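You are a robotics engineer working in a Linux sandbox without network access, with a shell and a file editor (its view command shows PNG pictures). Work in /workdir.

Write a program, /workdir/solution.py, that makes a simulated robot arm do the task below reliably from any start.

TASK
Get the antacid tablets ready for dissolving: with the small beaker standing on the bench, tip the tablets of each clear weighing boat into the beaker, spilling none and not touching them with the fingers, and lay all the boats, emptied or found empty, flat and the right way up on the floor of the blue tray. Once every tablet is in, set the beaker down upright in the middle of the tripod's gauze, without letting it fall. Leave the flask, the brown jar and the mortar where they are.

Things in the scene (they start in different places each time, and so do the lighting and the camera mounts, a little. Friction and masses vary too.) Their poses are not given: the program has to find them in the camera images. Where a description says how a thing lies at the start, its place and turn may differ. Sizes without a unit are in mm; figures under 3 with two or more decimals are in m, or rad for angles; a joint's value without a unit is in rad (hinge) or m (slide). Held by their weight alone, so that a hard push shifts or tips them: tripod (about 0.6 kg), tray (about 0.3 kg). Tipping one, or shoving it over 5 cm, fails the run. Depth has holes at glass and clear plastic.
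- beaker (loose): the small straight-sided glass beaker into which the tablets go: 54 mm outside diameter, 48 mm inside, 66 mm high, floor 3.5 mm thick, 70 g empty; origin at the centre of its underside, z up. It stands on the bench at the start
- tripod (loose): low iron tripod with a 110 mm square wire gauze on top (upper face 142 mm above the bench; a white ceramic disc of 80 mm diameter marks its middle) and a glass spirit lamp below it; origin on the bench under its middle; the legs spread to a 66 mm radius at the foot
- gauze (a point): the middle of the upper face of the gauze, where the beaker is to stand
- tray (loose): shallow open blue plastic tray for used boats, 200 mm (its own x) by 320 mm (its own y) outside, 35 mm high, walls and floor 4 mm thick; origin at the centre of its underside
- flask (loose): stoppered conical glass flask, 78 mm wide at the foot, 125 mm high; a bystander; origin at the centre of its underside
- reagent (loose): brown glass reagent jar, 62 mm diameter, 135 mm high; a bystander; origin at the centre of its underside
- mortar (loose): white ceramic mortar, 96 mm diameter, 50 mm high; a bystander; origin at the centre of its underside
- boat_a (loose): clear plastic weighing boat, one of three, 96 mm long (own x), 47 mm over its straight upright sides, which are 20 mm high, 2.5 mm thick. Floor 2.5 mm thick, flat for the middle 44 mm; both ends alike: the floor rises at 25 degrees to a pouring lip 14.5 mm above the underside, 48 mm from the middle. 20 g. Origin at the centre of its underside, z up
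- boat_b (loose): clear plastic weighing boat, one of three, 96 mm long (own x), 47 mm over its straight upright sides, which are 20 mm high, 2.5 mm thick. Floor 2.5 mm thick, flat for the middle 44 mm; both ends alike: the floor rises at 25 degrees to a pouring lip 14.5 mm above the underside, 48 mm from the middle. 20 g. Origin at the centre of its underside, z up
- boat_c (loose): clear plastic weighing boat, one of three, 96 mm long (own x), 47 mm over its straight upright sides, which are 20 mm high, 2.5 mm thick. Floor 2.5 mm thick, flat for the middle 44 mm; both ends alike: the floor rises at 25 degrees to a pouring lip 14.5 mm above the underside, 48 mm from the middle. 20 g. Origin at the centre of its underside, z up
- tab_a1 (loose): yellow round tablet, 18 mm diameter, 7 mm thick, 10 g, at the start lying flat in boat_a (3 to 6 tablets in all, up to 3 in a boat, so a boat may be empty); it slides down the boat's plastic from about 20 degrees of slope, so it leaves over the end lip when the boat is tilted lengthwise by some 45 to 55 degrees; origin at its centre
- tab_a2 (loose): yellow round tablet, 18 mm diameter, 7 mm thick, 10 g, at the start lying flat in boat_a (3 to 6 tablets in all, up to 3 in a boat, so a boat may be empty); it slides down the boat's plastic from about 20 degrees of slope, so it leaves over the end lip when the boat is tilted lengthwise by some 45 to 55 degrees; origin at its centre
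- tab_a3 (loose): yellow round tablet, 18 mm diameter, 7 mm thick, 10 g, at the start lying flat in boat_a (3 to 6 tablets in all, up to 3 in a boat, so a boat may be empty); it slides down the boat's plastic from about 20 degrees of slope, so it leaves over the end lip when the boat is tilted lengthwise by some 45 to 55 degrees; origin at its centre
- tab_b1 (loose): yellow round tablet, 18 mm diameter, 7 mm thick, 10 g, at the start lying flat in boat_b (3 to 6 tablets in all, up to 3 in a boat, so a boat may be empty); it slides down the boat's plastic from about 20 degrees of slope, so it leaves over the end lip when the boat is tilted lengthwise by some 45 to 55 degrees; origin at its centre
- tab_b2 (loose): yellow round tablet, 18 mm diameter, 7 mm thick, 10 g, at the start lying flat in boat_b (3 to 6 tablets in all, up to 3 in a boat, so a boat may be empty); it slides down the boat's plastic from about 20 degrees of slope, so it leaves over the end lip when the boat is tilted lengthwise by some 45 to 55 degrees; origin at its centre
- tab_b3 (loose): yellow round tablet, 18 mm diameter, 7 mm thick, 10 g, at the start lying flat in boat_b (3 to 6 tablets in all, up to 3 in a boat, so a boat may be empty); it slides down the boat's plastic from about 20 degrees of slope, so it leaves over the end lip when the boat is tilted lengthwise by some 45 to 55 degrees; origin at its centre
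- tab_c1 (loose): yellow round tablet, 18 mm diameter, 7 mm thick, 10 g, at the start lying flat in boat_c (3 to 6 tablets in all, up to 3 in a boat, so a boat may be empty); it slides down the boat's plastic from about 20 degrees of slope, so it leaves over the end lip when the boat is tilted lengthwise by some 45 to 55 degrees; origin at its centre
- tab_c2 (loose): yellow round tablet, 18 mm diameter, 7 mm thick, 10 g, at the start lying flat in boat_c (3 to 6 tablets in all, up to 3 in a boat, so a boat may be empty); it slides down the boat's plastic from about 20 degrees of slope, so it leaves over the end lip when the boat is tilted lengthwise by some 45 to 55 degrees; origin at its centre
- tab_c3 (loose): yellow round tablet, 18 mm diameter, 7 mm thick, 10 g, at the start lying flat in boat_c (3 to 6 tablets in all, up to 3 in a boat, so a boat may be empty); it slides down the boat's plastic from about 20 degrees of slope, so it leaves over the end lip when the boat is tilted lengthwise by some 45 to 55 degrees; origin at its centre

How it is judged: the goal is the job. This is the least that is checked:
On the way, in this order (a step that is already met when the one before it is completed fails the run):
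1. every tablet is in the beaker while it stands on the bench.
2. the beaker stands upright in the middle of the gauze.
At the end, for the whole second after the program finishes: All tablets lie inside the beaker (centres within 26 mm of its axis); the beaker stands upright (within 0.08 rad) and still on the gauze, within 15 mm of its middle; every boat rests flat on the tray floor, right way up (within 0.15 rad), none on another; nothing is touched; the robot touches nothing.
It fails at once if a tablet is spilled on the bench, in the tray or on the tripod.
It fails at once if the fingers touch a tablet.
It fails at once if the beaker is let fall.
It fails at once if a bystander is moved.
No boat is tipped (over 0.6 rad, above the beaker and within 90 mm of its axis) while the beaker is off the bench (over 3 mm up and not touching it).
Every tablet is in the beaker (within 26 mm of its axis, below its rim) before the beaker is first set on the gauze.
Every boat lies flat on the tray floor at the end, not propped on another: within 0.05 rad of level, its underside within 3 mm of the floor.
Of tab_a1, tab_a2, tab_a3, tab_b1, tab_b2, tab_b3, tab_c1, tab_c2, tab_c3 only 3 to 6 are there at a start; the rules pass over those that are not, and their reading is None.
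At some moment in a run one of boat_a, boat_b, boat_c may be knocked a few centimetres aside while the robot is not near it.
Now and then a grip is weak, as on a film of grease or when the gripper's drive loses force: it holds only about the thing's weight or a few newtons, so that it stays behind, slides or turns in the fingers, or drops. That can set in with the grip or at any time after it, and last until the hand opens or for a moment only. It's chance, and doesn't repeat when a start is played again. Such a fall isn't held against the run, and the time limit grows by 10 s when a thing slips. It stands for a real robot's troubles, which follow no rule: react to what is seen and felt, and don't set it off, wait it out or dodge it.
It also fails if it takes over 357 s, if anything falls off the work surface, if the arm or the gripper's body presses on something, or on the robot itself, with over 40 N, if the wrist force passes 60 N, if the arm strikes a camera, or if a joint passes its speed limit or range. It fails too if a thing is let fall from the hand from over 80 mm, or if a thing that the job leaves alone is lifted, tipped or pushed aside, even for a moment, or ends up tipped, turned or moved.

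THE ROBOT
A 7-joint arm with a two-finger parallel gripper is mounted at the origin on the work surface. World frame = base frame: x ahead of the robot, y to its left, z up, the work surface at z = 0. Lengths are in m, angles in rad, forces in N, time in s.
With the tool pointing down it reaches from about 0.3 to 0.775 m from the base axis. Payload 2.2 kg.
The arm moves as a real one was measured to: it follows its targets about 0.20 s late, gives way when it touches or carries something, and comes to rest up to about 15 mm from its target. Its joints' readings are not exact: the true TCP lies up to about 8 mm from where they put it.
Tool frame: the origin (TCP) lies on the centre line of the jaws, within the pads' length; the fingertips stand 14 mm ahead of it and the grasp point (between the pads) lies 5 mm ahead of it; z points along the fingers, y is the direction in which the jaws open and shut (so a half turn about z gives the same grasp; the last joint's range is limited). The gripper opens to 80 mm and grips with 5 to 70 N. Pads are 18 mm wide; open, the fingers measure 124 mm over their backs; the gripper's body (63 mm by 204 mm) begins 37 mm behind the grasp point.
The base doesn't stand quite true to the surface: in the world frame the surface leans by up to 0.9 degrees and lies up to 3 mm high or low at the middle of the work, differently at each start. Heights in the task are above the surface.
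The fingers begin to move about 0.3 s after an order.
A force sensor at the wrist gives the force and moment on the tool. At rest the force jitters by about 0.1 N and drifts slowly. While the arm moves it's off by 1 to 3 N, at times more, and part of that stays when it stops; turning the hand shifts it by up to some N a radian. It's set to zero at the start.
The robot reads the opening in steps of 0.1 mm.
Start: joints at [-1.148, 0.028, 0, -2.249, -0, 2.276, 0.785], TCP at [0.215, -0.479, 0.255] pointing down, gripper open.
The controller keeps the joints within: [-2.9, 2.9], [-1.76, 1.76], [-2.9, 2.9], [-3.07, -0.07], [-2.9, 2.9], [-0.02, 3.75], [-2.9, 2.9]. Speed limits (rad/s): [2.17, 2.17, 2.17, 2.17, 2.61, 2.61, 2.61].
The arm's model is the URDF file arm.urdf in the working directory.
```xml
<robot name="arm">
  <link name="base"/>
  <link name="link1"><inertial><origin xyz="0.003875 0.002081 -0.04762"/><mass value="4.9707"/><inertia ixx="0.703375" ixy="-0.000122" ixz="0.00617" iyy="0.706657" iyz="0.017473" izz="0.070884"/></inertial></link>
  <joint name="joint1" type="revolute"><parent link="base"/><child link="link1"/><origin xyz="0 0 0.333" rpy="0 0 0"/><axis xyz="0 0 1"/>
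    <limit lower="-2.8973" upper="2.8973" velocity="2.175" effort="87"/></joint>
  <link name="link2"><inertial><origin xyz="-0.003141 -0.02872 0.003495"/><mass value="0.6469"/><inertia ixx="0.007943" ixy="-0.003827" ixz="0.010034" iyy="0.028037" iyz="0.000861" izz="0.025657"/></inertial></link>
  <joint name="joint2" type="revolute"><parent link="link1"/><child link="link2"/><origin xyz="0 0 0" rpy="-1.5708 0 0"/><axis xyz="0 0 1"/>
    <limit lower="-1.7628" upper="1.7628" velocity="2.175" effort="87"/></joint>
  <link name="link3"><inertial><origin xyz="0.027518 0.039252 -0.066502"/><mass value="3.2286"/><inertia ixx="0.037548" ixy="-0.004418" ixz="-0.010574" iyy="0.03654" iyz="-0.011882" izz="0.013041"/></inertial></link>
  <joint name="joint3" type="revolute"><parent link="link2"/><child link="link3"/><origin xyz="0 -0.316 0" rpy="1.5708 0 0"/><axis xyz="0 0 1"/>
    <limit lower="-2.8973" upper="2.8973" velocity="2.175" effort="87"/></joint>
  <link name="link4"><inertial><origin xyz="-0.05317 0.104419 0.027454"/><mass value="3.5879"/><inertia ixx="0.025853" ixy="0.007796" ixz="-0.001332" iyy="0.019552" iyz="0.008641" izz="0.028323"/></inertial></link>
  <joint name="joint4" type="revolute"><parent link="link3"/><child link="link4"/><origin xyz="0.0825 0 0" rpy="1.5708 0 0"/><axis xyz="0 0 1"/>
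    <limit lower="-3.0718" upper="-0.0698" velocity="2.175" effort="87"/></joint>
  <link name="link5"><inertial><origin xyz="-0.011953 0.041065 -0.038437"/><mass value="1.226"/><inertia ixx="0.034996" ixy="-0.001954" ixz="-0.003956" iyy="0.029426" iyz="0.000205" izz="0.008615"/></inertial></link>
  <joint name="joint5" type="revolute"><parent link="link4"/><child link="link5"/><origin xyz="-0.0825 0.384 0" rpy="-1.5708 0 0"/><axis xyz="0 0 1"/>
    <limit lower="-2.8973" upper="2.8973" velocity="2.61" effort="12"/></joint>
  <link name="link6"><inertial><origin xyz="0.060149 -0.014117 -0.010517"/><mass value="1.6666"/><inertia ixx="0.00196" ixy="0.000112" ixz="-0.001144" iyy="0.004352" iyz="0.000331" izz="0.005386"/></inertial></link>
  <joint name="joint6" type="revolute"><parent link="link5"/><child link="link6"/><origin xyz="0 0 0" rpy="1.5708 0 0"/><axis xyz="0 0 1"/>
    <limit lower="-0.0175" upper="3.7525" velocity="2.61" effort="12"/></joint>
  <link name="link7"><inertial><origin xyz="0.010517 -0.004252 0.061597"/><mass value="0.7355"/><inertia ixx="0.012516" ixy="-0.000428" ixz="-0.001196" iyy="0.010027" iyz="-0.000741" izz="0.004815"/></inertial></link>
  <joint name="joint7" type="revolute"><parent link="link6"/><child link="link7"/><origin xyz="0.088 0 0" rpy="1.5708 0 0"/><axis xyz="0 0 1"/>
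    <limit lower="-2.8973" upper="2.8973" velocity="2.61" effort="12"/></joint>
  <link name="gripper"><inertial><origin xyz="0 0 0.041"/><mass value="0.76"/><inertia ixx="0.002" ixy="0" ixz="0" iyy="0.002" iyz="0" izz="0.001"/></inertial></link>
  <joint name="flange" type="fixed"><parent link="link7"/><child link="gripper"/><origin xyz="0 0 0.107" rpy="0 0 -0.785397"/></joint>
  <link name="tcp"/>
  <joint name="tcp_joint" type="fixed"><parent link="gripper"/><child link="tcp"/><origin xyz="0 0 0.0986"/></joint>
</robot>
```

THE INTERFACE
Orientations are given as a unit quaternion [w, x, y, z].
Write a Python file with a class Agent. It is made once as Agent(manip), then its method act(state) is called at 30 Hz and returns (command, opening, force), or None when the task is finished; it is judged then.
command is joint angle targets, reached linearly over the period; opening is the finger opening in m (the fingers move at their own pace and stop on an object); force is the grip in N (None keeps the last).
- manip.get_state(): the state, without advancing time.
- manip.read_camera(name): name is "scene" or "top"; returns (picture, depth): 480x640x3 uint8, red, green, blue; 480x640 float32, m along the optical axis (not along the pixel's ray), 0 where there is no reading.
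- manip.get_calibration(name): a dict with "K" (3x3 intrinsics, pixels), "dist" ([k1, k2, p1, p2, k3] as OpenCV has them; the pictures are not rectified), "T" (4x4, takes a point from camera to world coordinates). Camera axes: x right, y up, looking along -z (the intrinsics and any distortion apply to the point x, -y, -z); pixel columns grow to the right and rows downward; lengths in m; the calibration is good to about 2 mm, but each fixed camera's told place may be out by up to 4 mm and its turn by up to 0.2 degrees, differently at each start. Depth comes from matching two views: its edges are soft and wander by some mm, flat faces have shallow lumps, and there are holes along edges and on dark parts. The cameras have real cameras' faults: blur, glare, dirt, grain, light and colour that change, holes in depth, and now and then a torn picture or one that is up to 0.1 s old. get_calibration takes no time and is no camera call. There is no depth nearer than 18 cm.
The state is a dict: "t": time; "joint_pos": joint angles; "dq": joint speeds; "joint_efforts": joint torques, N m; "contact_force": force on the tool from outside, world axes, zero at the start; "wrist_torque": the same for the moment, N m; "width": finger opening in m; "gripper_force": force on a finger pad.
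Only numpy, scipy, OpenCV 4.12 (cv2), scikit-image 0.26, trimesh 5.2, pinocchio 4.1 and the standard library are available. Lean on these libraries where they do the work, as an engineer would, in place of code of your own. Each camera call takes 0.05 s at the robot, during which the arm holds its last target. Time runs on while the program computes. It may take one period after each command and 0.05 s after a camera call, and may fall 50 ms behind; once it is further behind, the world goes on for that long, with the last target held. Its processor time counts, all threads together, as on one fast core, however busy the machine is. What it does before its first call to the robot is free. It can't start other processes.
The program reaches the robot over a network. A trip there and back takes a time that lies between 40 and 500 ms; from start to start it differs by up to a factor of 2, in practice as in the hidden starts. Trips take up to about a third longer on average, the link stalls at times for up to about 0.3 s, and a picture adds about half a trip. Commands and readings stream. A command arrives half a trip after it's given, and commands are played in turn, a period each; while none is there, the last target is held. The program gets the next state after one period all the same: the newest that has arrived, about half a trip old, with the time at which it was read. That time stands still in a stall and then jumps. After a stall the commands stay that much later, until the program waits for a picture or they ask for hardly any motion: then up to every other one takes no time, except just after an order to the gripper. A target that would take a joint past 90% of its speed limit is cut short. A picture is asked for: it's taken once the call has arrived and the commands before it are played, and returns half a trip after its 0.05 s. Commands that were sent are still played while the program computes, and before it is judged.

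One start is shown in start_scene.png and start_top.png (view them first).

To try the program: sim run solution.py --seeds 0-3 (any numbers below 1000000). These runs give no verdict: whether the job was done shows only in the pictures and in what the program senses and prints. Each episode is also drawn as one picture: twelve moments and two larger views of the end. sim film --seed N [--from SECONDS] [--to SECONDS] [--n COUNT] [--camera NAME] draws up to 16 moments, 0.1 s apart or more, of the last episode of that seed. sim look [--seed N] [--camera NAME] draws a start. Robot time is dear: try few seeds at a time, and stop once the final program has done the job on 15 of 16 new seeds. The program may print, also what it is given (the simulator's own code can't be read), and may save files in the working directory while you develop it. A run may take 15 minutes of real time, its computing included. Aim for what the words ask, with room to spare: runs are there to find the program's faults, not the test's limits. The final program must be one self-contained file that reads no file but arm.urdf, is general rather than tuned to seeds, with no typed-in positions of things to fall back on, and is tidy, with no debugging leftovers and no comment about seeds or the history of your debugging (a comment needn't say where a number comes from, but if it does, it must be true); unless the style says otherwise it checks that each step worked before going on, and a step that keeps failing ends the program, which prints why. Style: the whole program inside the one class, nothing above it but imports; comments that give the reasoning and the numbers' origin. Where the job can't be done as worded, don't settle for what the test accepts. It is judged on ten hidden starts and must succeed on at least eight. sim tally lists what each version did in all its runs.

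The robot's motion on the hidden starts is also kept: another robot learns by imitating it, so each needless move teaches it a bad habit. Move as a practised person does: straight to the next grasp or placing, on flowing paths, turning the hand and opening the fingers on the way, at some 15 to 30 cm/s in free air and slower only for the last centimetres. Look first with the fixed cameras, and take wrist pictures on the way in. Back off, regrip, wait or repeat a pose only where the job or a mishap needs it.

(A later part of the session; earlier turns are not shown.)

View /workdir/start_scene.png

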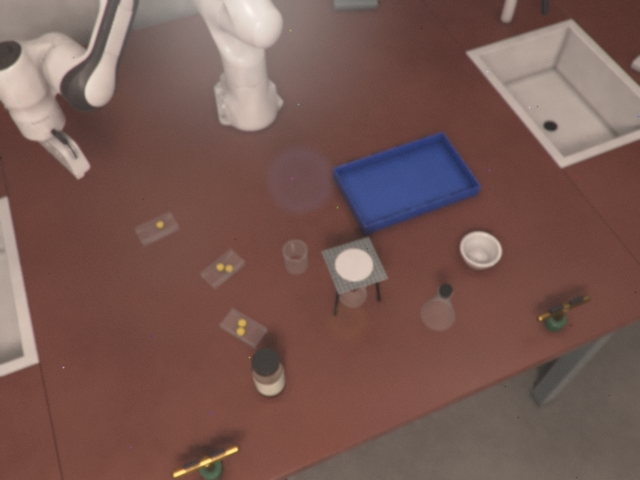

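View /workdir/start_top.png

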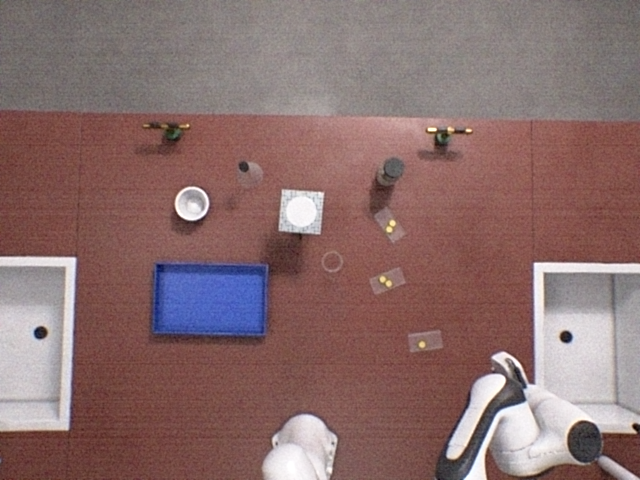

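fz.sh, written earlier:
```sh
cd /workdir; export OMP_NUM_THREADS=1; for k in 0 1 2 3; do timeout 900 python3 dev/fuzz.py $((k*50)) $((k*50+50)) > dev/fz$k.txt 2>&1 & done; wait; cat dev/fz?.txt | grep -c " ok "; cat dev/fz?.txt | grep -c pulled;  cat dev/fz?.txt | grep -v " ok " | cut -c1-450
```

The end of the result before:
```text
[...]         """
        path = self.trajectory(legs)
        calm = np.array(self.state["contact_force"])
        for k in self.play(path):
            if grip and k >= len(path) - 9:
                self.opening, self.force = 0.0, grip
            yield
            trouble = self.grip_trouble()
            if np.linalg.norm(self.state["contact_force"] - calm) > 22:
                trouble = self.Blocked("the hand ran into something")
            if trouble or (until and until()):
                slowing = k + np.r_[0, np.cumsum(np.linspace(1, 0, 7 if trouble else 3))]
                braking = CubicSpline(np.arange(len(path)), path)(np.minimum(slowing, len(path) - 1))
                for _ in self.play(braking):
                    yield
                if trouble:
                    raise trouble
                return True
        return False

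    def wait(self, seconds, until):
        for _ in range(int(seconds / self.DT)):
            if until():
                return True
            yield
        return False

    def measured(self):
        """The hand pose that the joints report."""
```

```bash
cd /workdir; python3 - <<'E'
import sys;sys.path.insert(0,'dev');from ed import *
edit("0.012, 0.007","0.013, 0.007",
"""                if any(room.min() < min(room[0], self.ROOM) - 0.003 for room in rooms):
                    continue
""","""                # The boat may start within the tripod's cone, between two legs, but must not go deeper.
                rims = self.carry_points(g.T, self.boat_rim)[:, :2] + (xs - g.x)[:, None, :2]
                rooms += (np.linalg.norm(rims - self.gauze[:2, 3], axis=2).min(1) - 0.068,)
                if any(room.min() < min(room[0], self.ROOM) - 0.002 for room in rooms):
                    continue
""",
"""        if qs is None or self.arm_clearance(qs[::-8]) < -0.012:
            raise self.Blocked("the arm can't follow the path")
""","""        if qs is None or self.arm_clearance(qs[::-8]) < -0.012:
            raise self.Blocked("the arm can't follow the path")
        obstacles = self.obstacles()
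        if self.clearance(xs[4::4], obstacles[obstacles[:, 3] > 0], self.state["width"], self.held).min() < -0.002:
            raise self.Blocked("the path passes too near a bystander")
""",
"lanes = (0.098, 0.004, -0.09)","lanes = (0.09, 0.0, -0.09)",
"""Three lanes across the tray, filled from the end furthest from the tripod so that no
        boat is carried over another; other spots serve when the tripod or a strayed boat is in the way.""",
"""Three lanes across the tray, leaving the fingers equal room to walls and neighbours, filled
        from the end furthest from the tripod. Other spots serve when it or a strayed boat is in the way.""",
"""        self.fixtures += [(self.cone(place, r, r, h), 0.006) for place, r, h in self.bystanders]
""","""        self.fixtures += [(self.cone(place, r, r, h), 0.006) for place, r, h in self.bystanders]
        self.fixtures.append((self.fittings, 0.006))
""",
"    def in_tray(self",'''    def find_fittings(self, view):
        """Points, one per 15 mm, on whatever else stands at the edge of reach (the gas taps)."""
        x, y, z = np.moveaxis(view.xyz, -1, 0)
        points = view.xyz[(x > 0.8) & (np.abs(y) < 0.6) & (z > 0.035) & (z < 0.3)]
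        for place, radius, _ in self.bystanders:
            points = points[np.linalg.norm((points - place)[:, :2], axis=1) > radius + 0.04]
        return np.unique(np.round(points / 0.015), axis=0) * 0.015

    def in_tray(self''',
"        boats = self.find_boats(seen)\n","        self.fittings = self.find_fittings(seen[0])\n        boats = self.find_boats(seen)\n",
"def find_gauze(self, views):","def find_gauze(self, views, was=None):",
"""np.arange(6) * np.pi / 12, 0.02)
""","""np.arange(6) * np.pi / 12, 0.02)
        if was is not None:
            score[~self.near(was[:3, 3], 0.05)] = -1
""",
"""        # Up to 3 mm is within the error of one partial view; the survey's figure is better.
        if quality > 0.45 and np.linalg.norm((T - self.beaker)[:2, 3]) > 0.003:
            self.beaker, self.pours = T, {}
        return quality > 0.45
""","""        if quality > 0.5:
            if np.linalg.norm((T - self.beaker)[:2, 3]) > 0.005:
                self.pours = {}
            self.beaker = T
        return quality > 0.5

    def check_gauze(self, views):
        \"\"\"Measure the tripod again if the hand or a boat may have brushed it. A fit with the hand
        near by is good to a few mm only, so a smaller change is ignored.\"\"\"
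        if self.jostled:
            T, quality = self.find_gauze(views, self.gauze)
            self.note("gauze", quality, (T - self.gauze)[:2, 3])
            if quality > 0.4 and np.linalg.norm((T - self.gauze)[:2, 3]) > 0.005:
                self.gauze, self.pours = T, {}
                self.map_fixtures()
""",
"Follow the beaker if it has been nudged.","Follow the beaker, which the tablets nudge as they land.",
"        self.bench_felt = False\n","        self.bench_felt = self.jostled = False\n",
"            boat.sure = False\n            yield from self.confirm_grip(self.BOAT_WIDTH + 0.009","            boat.sure, self.jostled = False, True\n            yield from self.confirm_grip(self.BOAT_WIDTH + 0.009",
"                    self.barred.append(self.plan)\n","                    self.barred.append(self.plan)\n                    self.jostled = True\n",
"        self.check_for_spills(views)\n        shift","        self.check_for_spills(views)\n        self.check_gauze(views)\n        shift",
"""        if not self.check_boats(views, target):
            views +=""","""        if not self.check_boats(views, target) or target.seen_from is not self.x:
            views +=""",
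"def last_look(self, camera, target=None):","def last_look(self, camera, target):",
"""                raise self.Mishap("a boat is not where it was")
        return views
""","""                raise self.Mishap("a boat is not where it was")
""",
"""        for back, up in ((0, 0), (0.03, 0.02), (0.06, 0.03), (0, 0.08), (0.05, 0.1), (0.1, 0.1), (0.14, 0.14)):
            hover = self.moved(entry, back * away + [0, 0, up])
""","""        shifts = [back * away + [0, 0, up] for back, up in (
            (0, 0), (0.03, 0.02), (0.06, 0.03), (0, 0.08), (0.05, 0.1), (0.1, 0.1))]
        behind = self.heading(x[3]) * np.sign(x[4])
        for shift in shifts + [0.05 * behind, 0.09 * behind + [0, 0, 0.03]]:
            hover = self.moved(entry, shift)
""",
"else drawn back out of the scene camera's line of sight.","else drawn back out of a camera's line of sight.",
"""            for sign in (~v.hole[crop], yellow):
""","""            signs = [~v.hole[crop], yellow]
            for sign in [signs[0] & signs[1]] if self.in_tray(T[:3, 3]) else signs:
""",
"away either sign, so one is enough. It covers some 30 pixels.","away either sign, so one is enough, except in the tray, where boats are rarely loaded and\n        yellow stands out. A tablet covers some 30 pixels.",
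"""            if attempt == 1:
                yield from self.fly_to(self.home)
""","""            if attempt:
                aside = np.r_[self.x[:2] * max(0.8, 0.42 / np.hypot(*self.x[:2])), 0.27, self.x[3], 0]
                yield from self.fly_to(aside if attempt == 1 else self.home)
""",
"if self.search(views) and (self.check_beaker(views, needed=True) or self.refind_beaker(views)):\n","if self.search(views) and (self.check_beaker(views, needed=True) or self.refind_beaker(views)):\n                self.check_gauze(views)\n",
)
edit("    def stray_tablet(s,v): return False","    def stray_tablet(s,v): return False\n    def check_gauze(s,v): pass\n    def last_look(s,*a): pass",fn='dev/off.py')
edit("s.map_fixtures();return True","s.fittings=np.zeros((0,3));s.map_fixtures();s.r=r;return True\n    def report(s,t):\n        A.report(s,t)\n        if 'laid' in t and s.r.random()<.5:\n            b=[b for b in s.boats if s.in_tray(b.T[:3,3])];b=b[s.r.integers(len(b))];T=b.T;an=s.r.uniform(0,6.3);b.T=s.pose(.045*s.heading(an))@T@s.flat([0,0,0],s.r.uniform(-.4,.4))\n            if not all(s.in_place(c) for c in s.boats if s.in_tray(c.T[:3,3])) or np.linalg.norm(b.T[:2,3]-s.x[:2])<.07: b.T=T",fn='dev/fuzz.py')
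E
cat > dev/run.sh <<'E'
#!/bin/bash
cd /workdir; P=dev/logged$TAG.py; O=$(mktemp); cat solution.py dev/wrap.py $EXTRA > $P
sim run $P --seeds $1 > $O; awk '/^seed [0-9]+: /{s=$2+0} /FILE/{system("mv "$2" data/r"s".pkl")}' $O; grep -v FILE $O; cat $O >> dev/all.txt
E
OMP_NUM_THREADS=1 python3 dev/off.py 31 2 18 23 26 41; bash dev/fz.sh
cat > dev/st.py <<'E'
S=open('dev/off.py').read();exec(S[:S.index('seeds=')])
for i in range(42):
    d=pickle.load(open(f'data/s{i}.pkl','rb'));a=Agent(M(d));a.manip.st=a.state=d['st'];a.survey();v=a.look();o=[];a.note=lambda k,x:o.append(round(float(x)))
    a.stray_tablet(v);B=a.boats
    for b in B: a.boats=[c for c in B if c is not b];a.stray_tablet(v)
    print(i,o,''.join('LE'[not b.loaded] for b in B),len(a.fittings),a.fittings.min(0),a.fittings.max(0))
E
OMP_NUM_THREADS=1 python3 dev/st.py
```

```text
Giving up: the hand can't get at a boat without striking something
31 38s cpu [0.83 0.17 0.72 0.32] room 19 63 z200 q5 0.9 q3 0.3 q6 3.3 
      [b1 l12 k0 s1 r29 see0.6 pour-81 r16 v1.0] LLL [b1 l12 k0 s1 r40 see0.8 pour-81 r16 v1.0]
2 65s cpu [1.05] room 12 30 z146 q5 0.7 q3 0.1 q6 3.2 
      [b19 l12 k0 s1 r40 see0.7 pour27 r20 v1.0] LLL [b19 l12 k0 s1 r40 see1.0 pour27 r20 v1.0] [b32 l15 k-22 s-1 r15 see0.5] pulled a boat clear [b19 l12 k0 s-1 r15 see0.5 pour167 r20 v1.0] [beaker 2.9 0.2 r27] done
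18 65s cpu [0.98 0.27] room 11 23 z200 q5 1.1 q3 0.2 q6 3.1 
      [b10 l20 k0 s-1 r40 see0.9 pour133 r20 v1.0] LLL [b19 l12 k0 s-1 r40 see0.7 pour133 r19 v1.0] [b32 l30 k-22 s1 r16 see0.7] pulled a boat clear [b10 l12 k0 s-1 r13 see0.8 pour133 r10 v1.0] [beaker 2.1 0.4 r26] done
23 69s cpu [1.06 0.17 0.27] room 16 82 z230 q5 1.4 q3 1.7 q6 3.4 
      [b28 l12 k0 s1 r40 see0.7 pour26 r22 v1.0] LLL [b28 l12 k0 s1 r40 see1.0 pour26 r22 v1.0] [b12 l42 k-22 s-1 r16 see0.7] pulled a boat clear [b19 l20 k0 s1 r23 see0.5 pour46 r19 v1.0] [beaker -0.0 -0.4 r22] done
26 67s cpu [0.8] room 11 76 z140 q5 0.8 q3 1.2 q6 3.2 
      [b1 l12 k0 s1 r40 see0.9 pour-70 r40 v1.0] LLL [b1 l12 k0 s1 r12 see0.5 pour29 r40 v1.0] [b24 l30 k12 s1 r17 see1.0] pulled a boat clear [b1 l12 k0 s1 r15 see0.5 pour29 r40 v1.0] [beaker -0.3 0.0 r40] done
41 63s cpu [0.63 0.38 0.15] room 14 57 z139 q5 0.7 q3 0.1 q6 3.1 
      [b1 l12 k0 s1 r40 see0.6 pour-44 r33 v1.0] LLL [b1 l12 k0 s-1 r40 see0.5 pour135 r33 v1.0] [b24 l42 k-22 s1 r14 see0.6] pulled a boat clear [b1 l12 k0 s1 r15 see1.0 pour-4 r32 v1.0] [beaker -0.5 0.0 r22] done
200
28
0 [14, 14, 34, 35] ELL 143 [ 0.87 -0.48  0.03] [0.91 0.48 0.09]
1 [14, 33, 34, 30] LLL 143 [ 0.87 -0.48  0.03] [0.91 0.48 0.09]
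2 [13, 31, 28, 20] LLL 153 [ 0.84 -0.48  0.03] [0.93 0.48 0.09]
3 [13, 33, 36, 26] LLL 144 [ 0.88 -0.48  0.03] [0.91 0.48 0.09]
4 [15, 29, 40, 31] LLL 139 [ 0.87 -0.48  0.03] [0.91 0.48 0.09]
5 [15, 15, 37, 27] ELL 155 [ 0.88 -0.48  0.03] [0.91 0.48 0.1 ]
6 [14, 26, 33, 23] LLL 137 [ 0.88 -0.48  0.03] [0.91 0.48 0.09]
7 [14, 41, 35, 30] LLL 143 [ 0.87 -0.48  0.03] [0.91 0.48 0.09]
8 [12, 38, 23, 22] LLL 140 [ 0.88 -0.48  0.03] [0.93 0.48 0.09]
9 [13, 29, 29, 28] LLL 139 [ 0.88 -0.48  0.03] [0.93 0.48 0.09]
10 [15, 38, 42, 34] LLL 139 [ 0.87 -0.48  0.03] [0.91 0.48 0.09]
11 [11, 11, 18, 11] LLL 142 [ 0.87 -0.48  0.03] [0.91 0.48 0.09]
12 [16, 36, 35, 35] LLL 158 [ 0.88 -0.48  0.03] [0.93 0.48 0.09]
13 [14, 14, 29, 35] ELL 143 [ 0.87 -0.48  0.03] [0.91 0.48 0.09]
14 [12, 26, 26, 26] LLL 146 [ 0.88 -0.48  0.03] [0.91 0.48 0.09]
15 [14, 14, 33, 33] ELL 142 [ 0.88 -0.48  0.03] [0.91 0.48 0.09]
16 [13, 22, 13, 34] LEL 150 [ 0.87 -0.48  0.03] [0.91 0.48 0.09]
17 [14, 39, 34, 29] LLL 159 [ 0.88 -0.48  0.03] [0.91 0.48 0.09]
18 [11, 19, 26, 28] LLL 141 [ 0.87 -0.47  0.03] [0.91 0.48 0.09]
19 [18, 33, 31, 18] LLL 164 [ 0.79 -0.48  0.03] [0.93 0.48 0.09]
20 [8, 31, 33, 34] LLL 143 [ 0.88 -0.48  0.03] [0.91 0.49 0.09]
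21 [14, 37, 28, 22] LLL 162 [ 0.88 -0.48  0.03] [0.91 0.48 0.09]
22 [17, 17, 37, 23] ELL 149 [ 0.87 -0.48  0.03] [0.91 0.48 0.09]
23 [12, 33, 24, 29] LLL 159 [ 0.88 -0.48  0.03] [0.91 0.48 0.09]
24 [11, 11, 33, 29] ELL 130 [ 0.87 -0.48  0.03] [0.91 0.48 0.09]
25 [12, 28, 27, 12] LLE 131 [ 0.87 -0.48  0.03] [0.91 0.48 0.09]
26 [13, 37, 34, 26] LLL 141 [ 0.87 -0.48  0.03] [0.91 0.48 0.09]
27 [14, 33, 39, 35] LLL 148 [ 0.88 -0.48  0.03] [0.91 0.48 0.09]
28 [9, 27, 23, 21] LLL 150 [ 0.88 -0.48  0.03] [0.91 0.49 0.09]
29 [9, 42, 35, 29] LLL 164 [ 0.88 -0.48  0.03] [0.91 0.48 0.09]
30 [13, 13, 34, 39] ELL 144 [ 0.87 -0.48  0.03] [0.91 0.48 0.09]
31 [15, 20, 41, 20] LLL 144 [ 0.88 -0.47  0.03] [0.91 0.48 0.09]
32 [10, 31, 10, 26] LEL 147 [ 0.87 -0.48  0.03] [0.91 0.49 0.09]
33 [13, 33, 41, 39] LLL 152 [ 0.88 -0.48  0.03] [0.91 0.48 0.09]
34 [11, 30, 29, 35] LLL 163 [ 0.79 -0.48  0.03] [0.91 0.48 0.09]
35 [17, 17, 31, 26] ELL 152 [ 0.88 -0.48  0.03] [0.91 0.48 0.09]
36 [14, 32, 40, 33] LLL 149 [ 0.87 -0.48  0.03] [0.91 0.48 0.09]
37 [11, 41, 40, 36] LLL 153 [ 0.87 -0.48  0.03] [0.91 0.48 0.09]
38 [18, 36, 37, 35] LLL 149 [ 0.88 -0.48  0.03] [0.93 0.48 0.09]
39 [14, 14, 32, 18] LLL 138 [ 0.88 -0.48  0.03] [0.91 0.48 0.09]
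40 [12, 42, 34, 29] LLL 131 [ 0.87 -0.48  0.03] [0.91 0.48 0.09]
41 [12, 30, 27, 23] LLL 140 [ 0.87 -0.48  0.03] [0.91 0.48 0.09]
```

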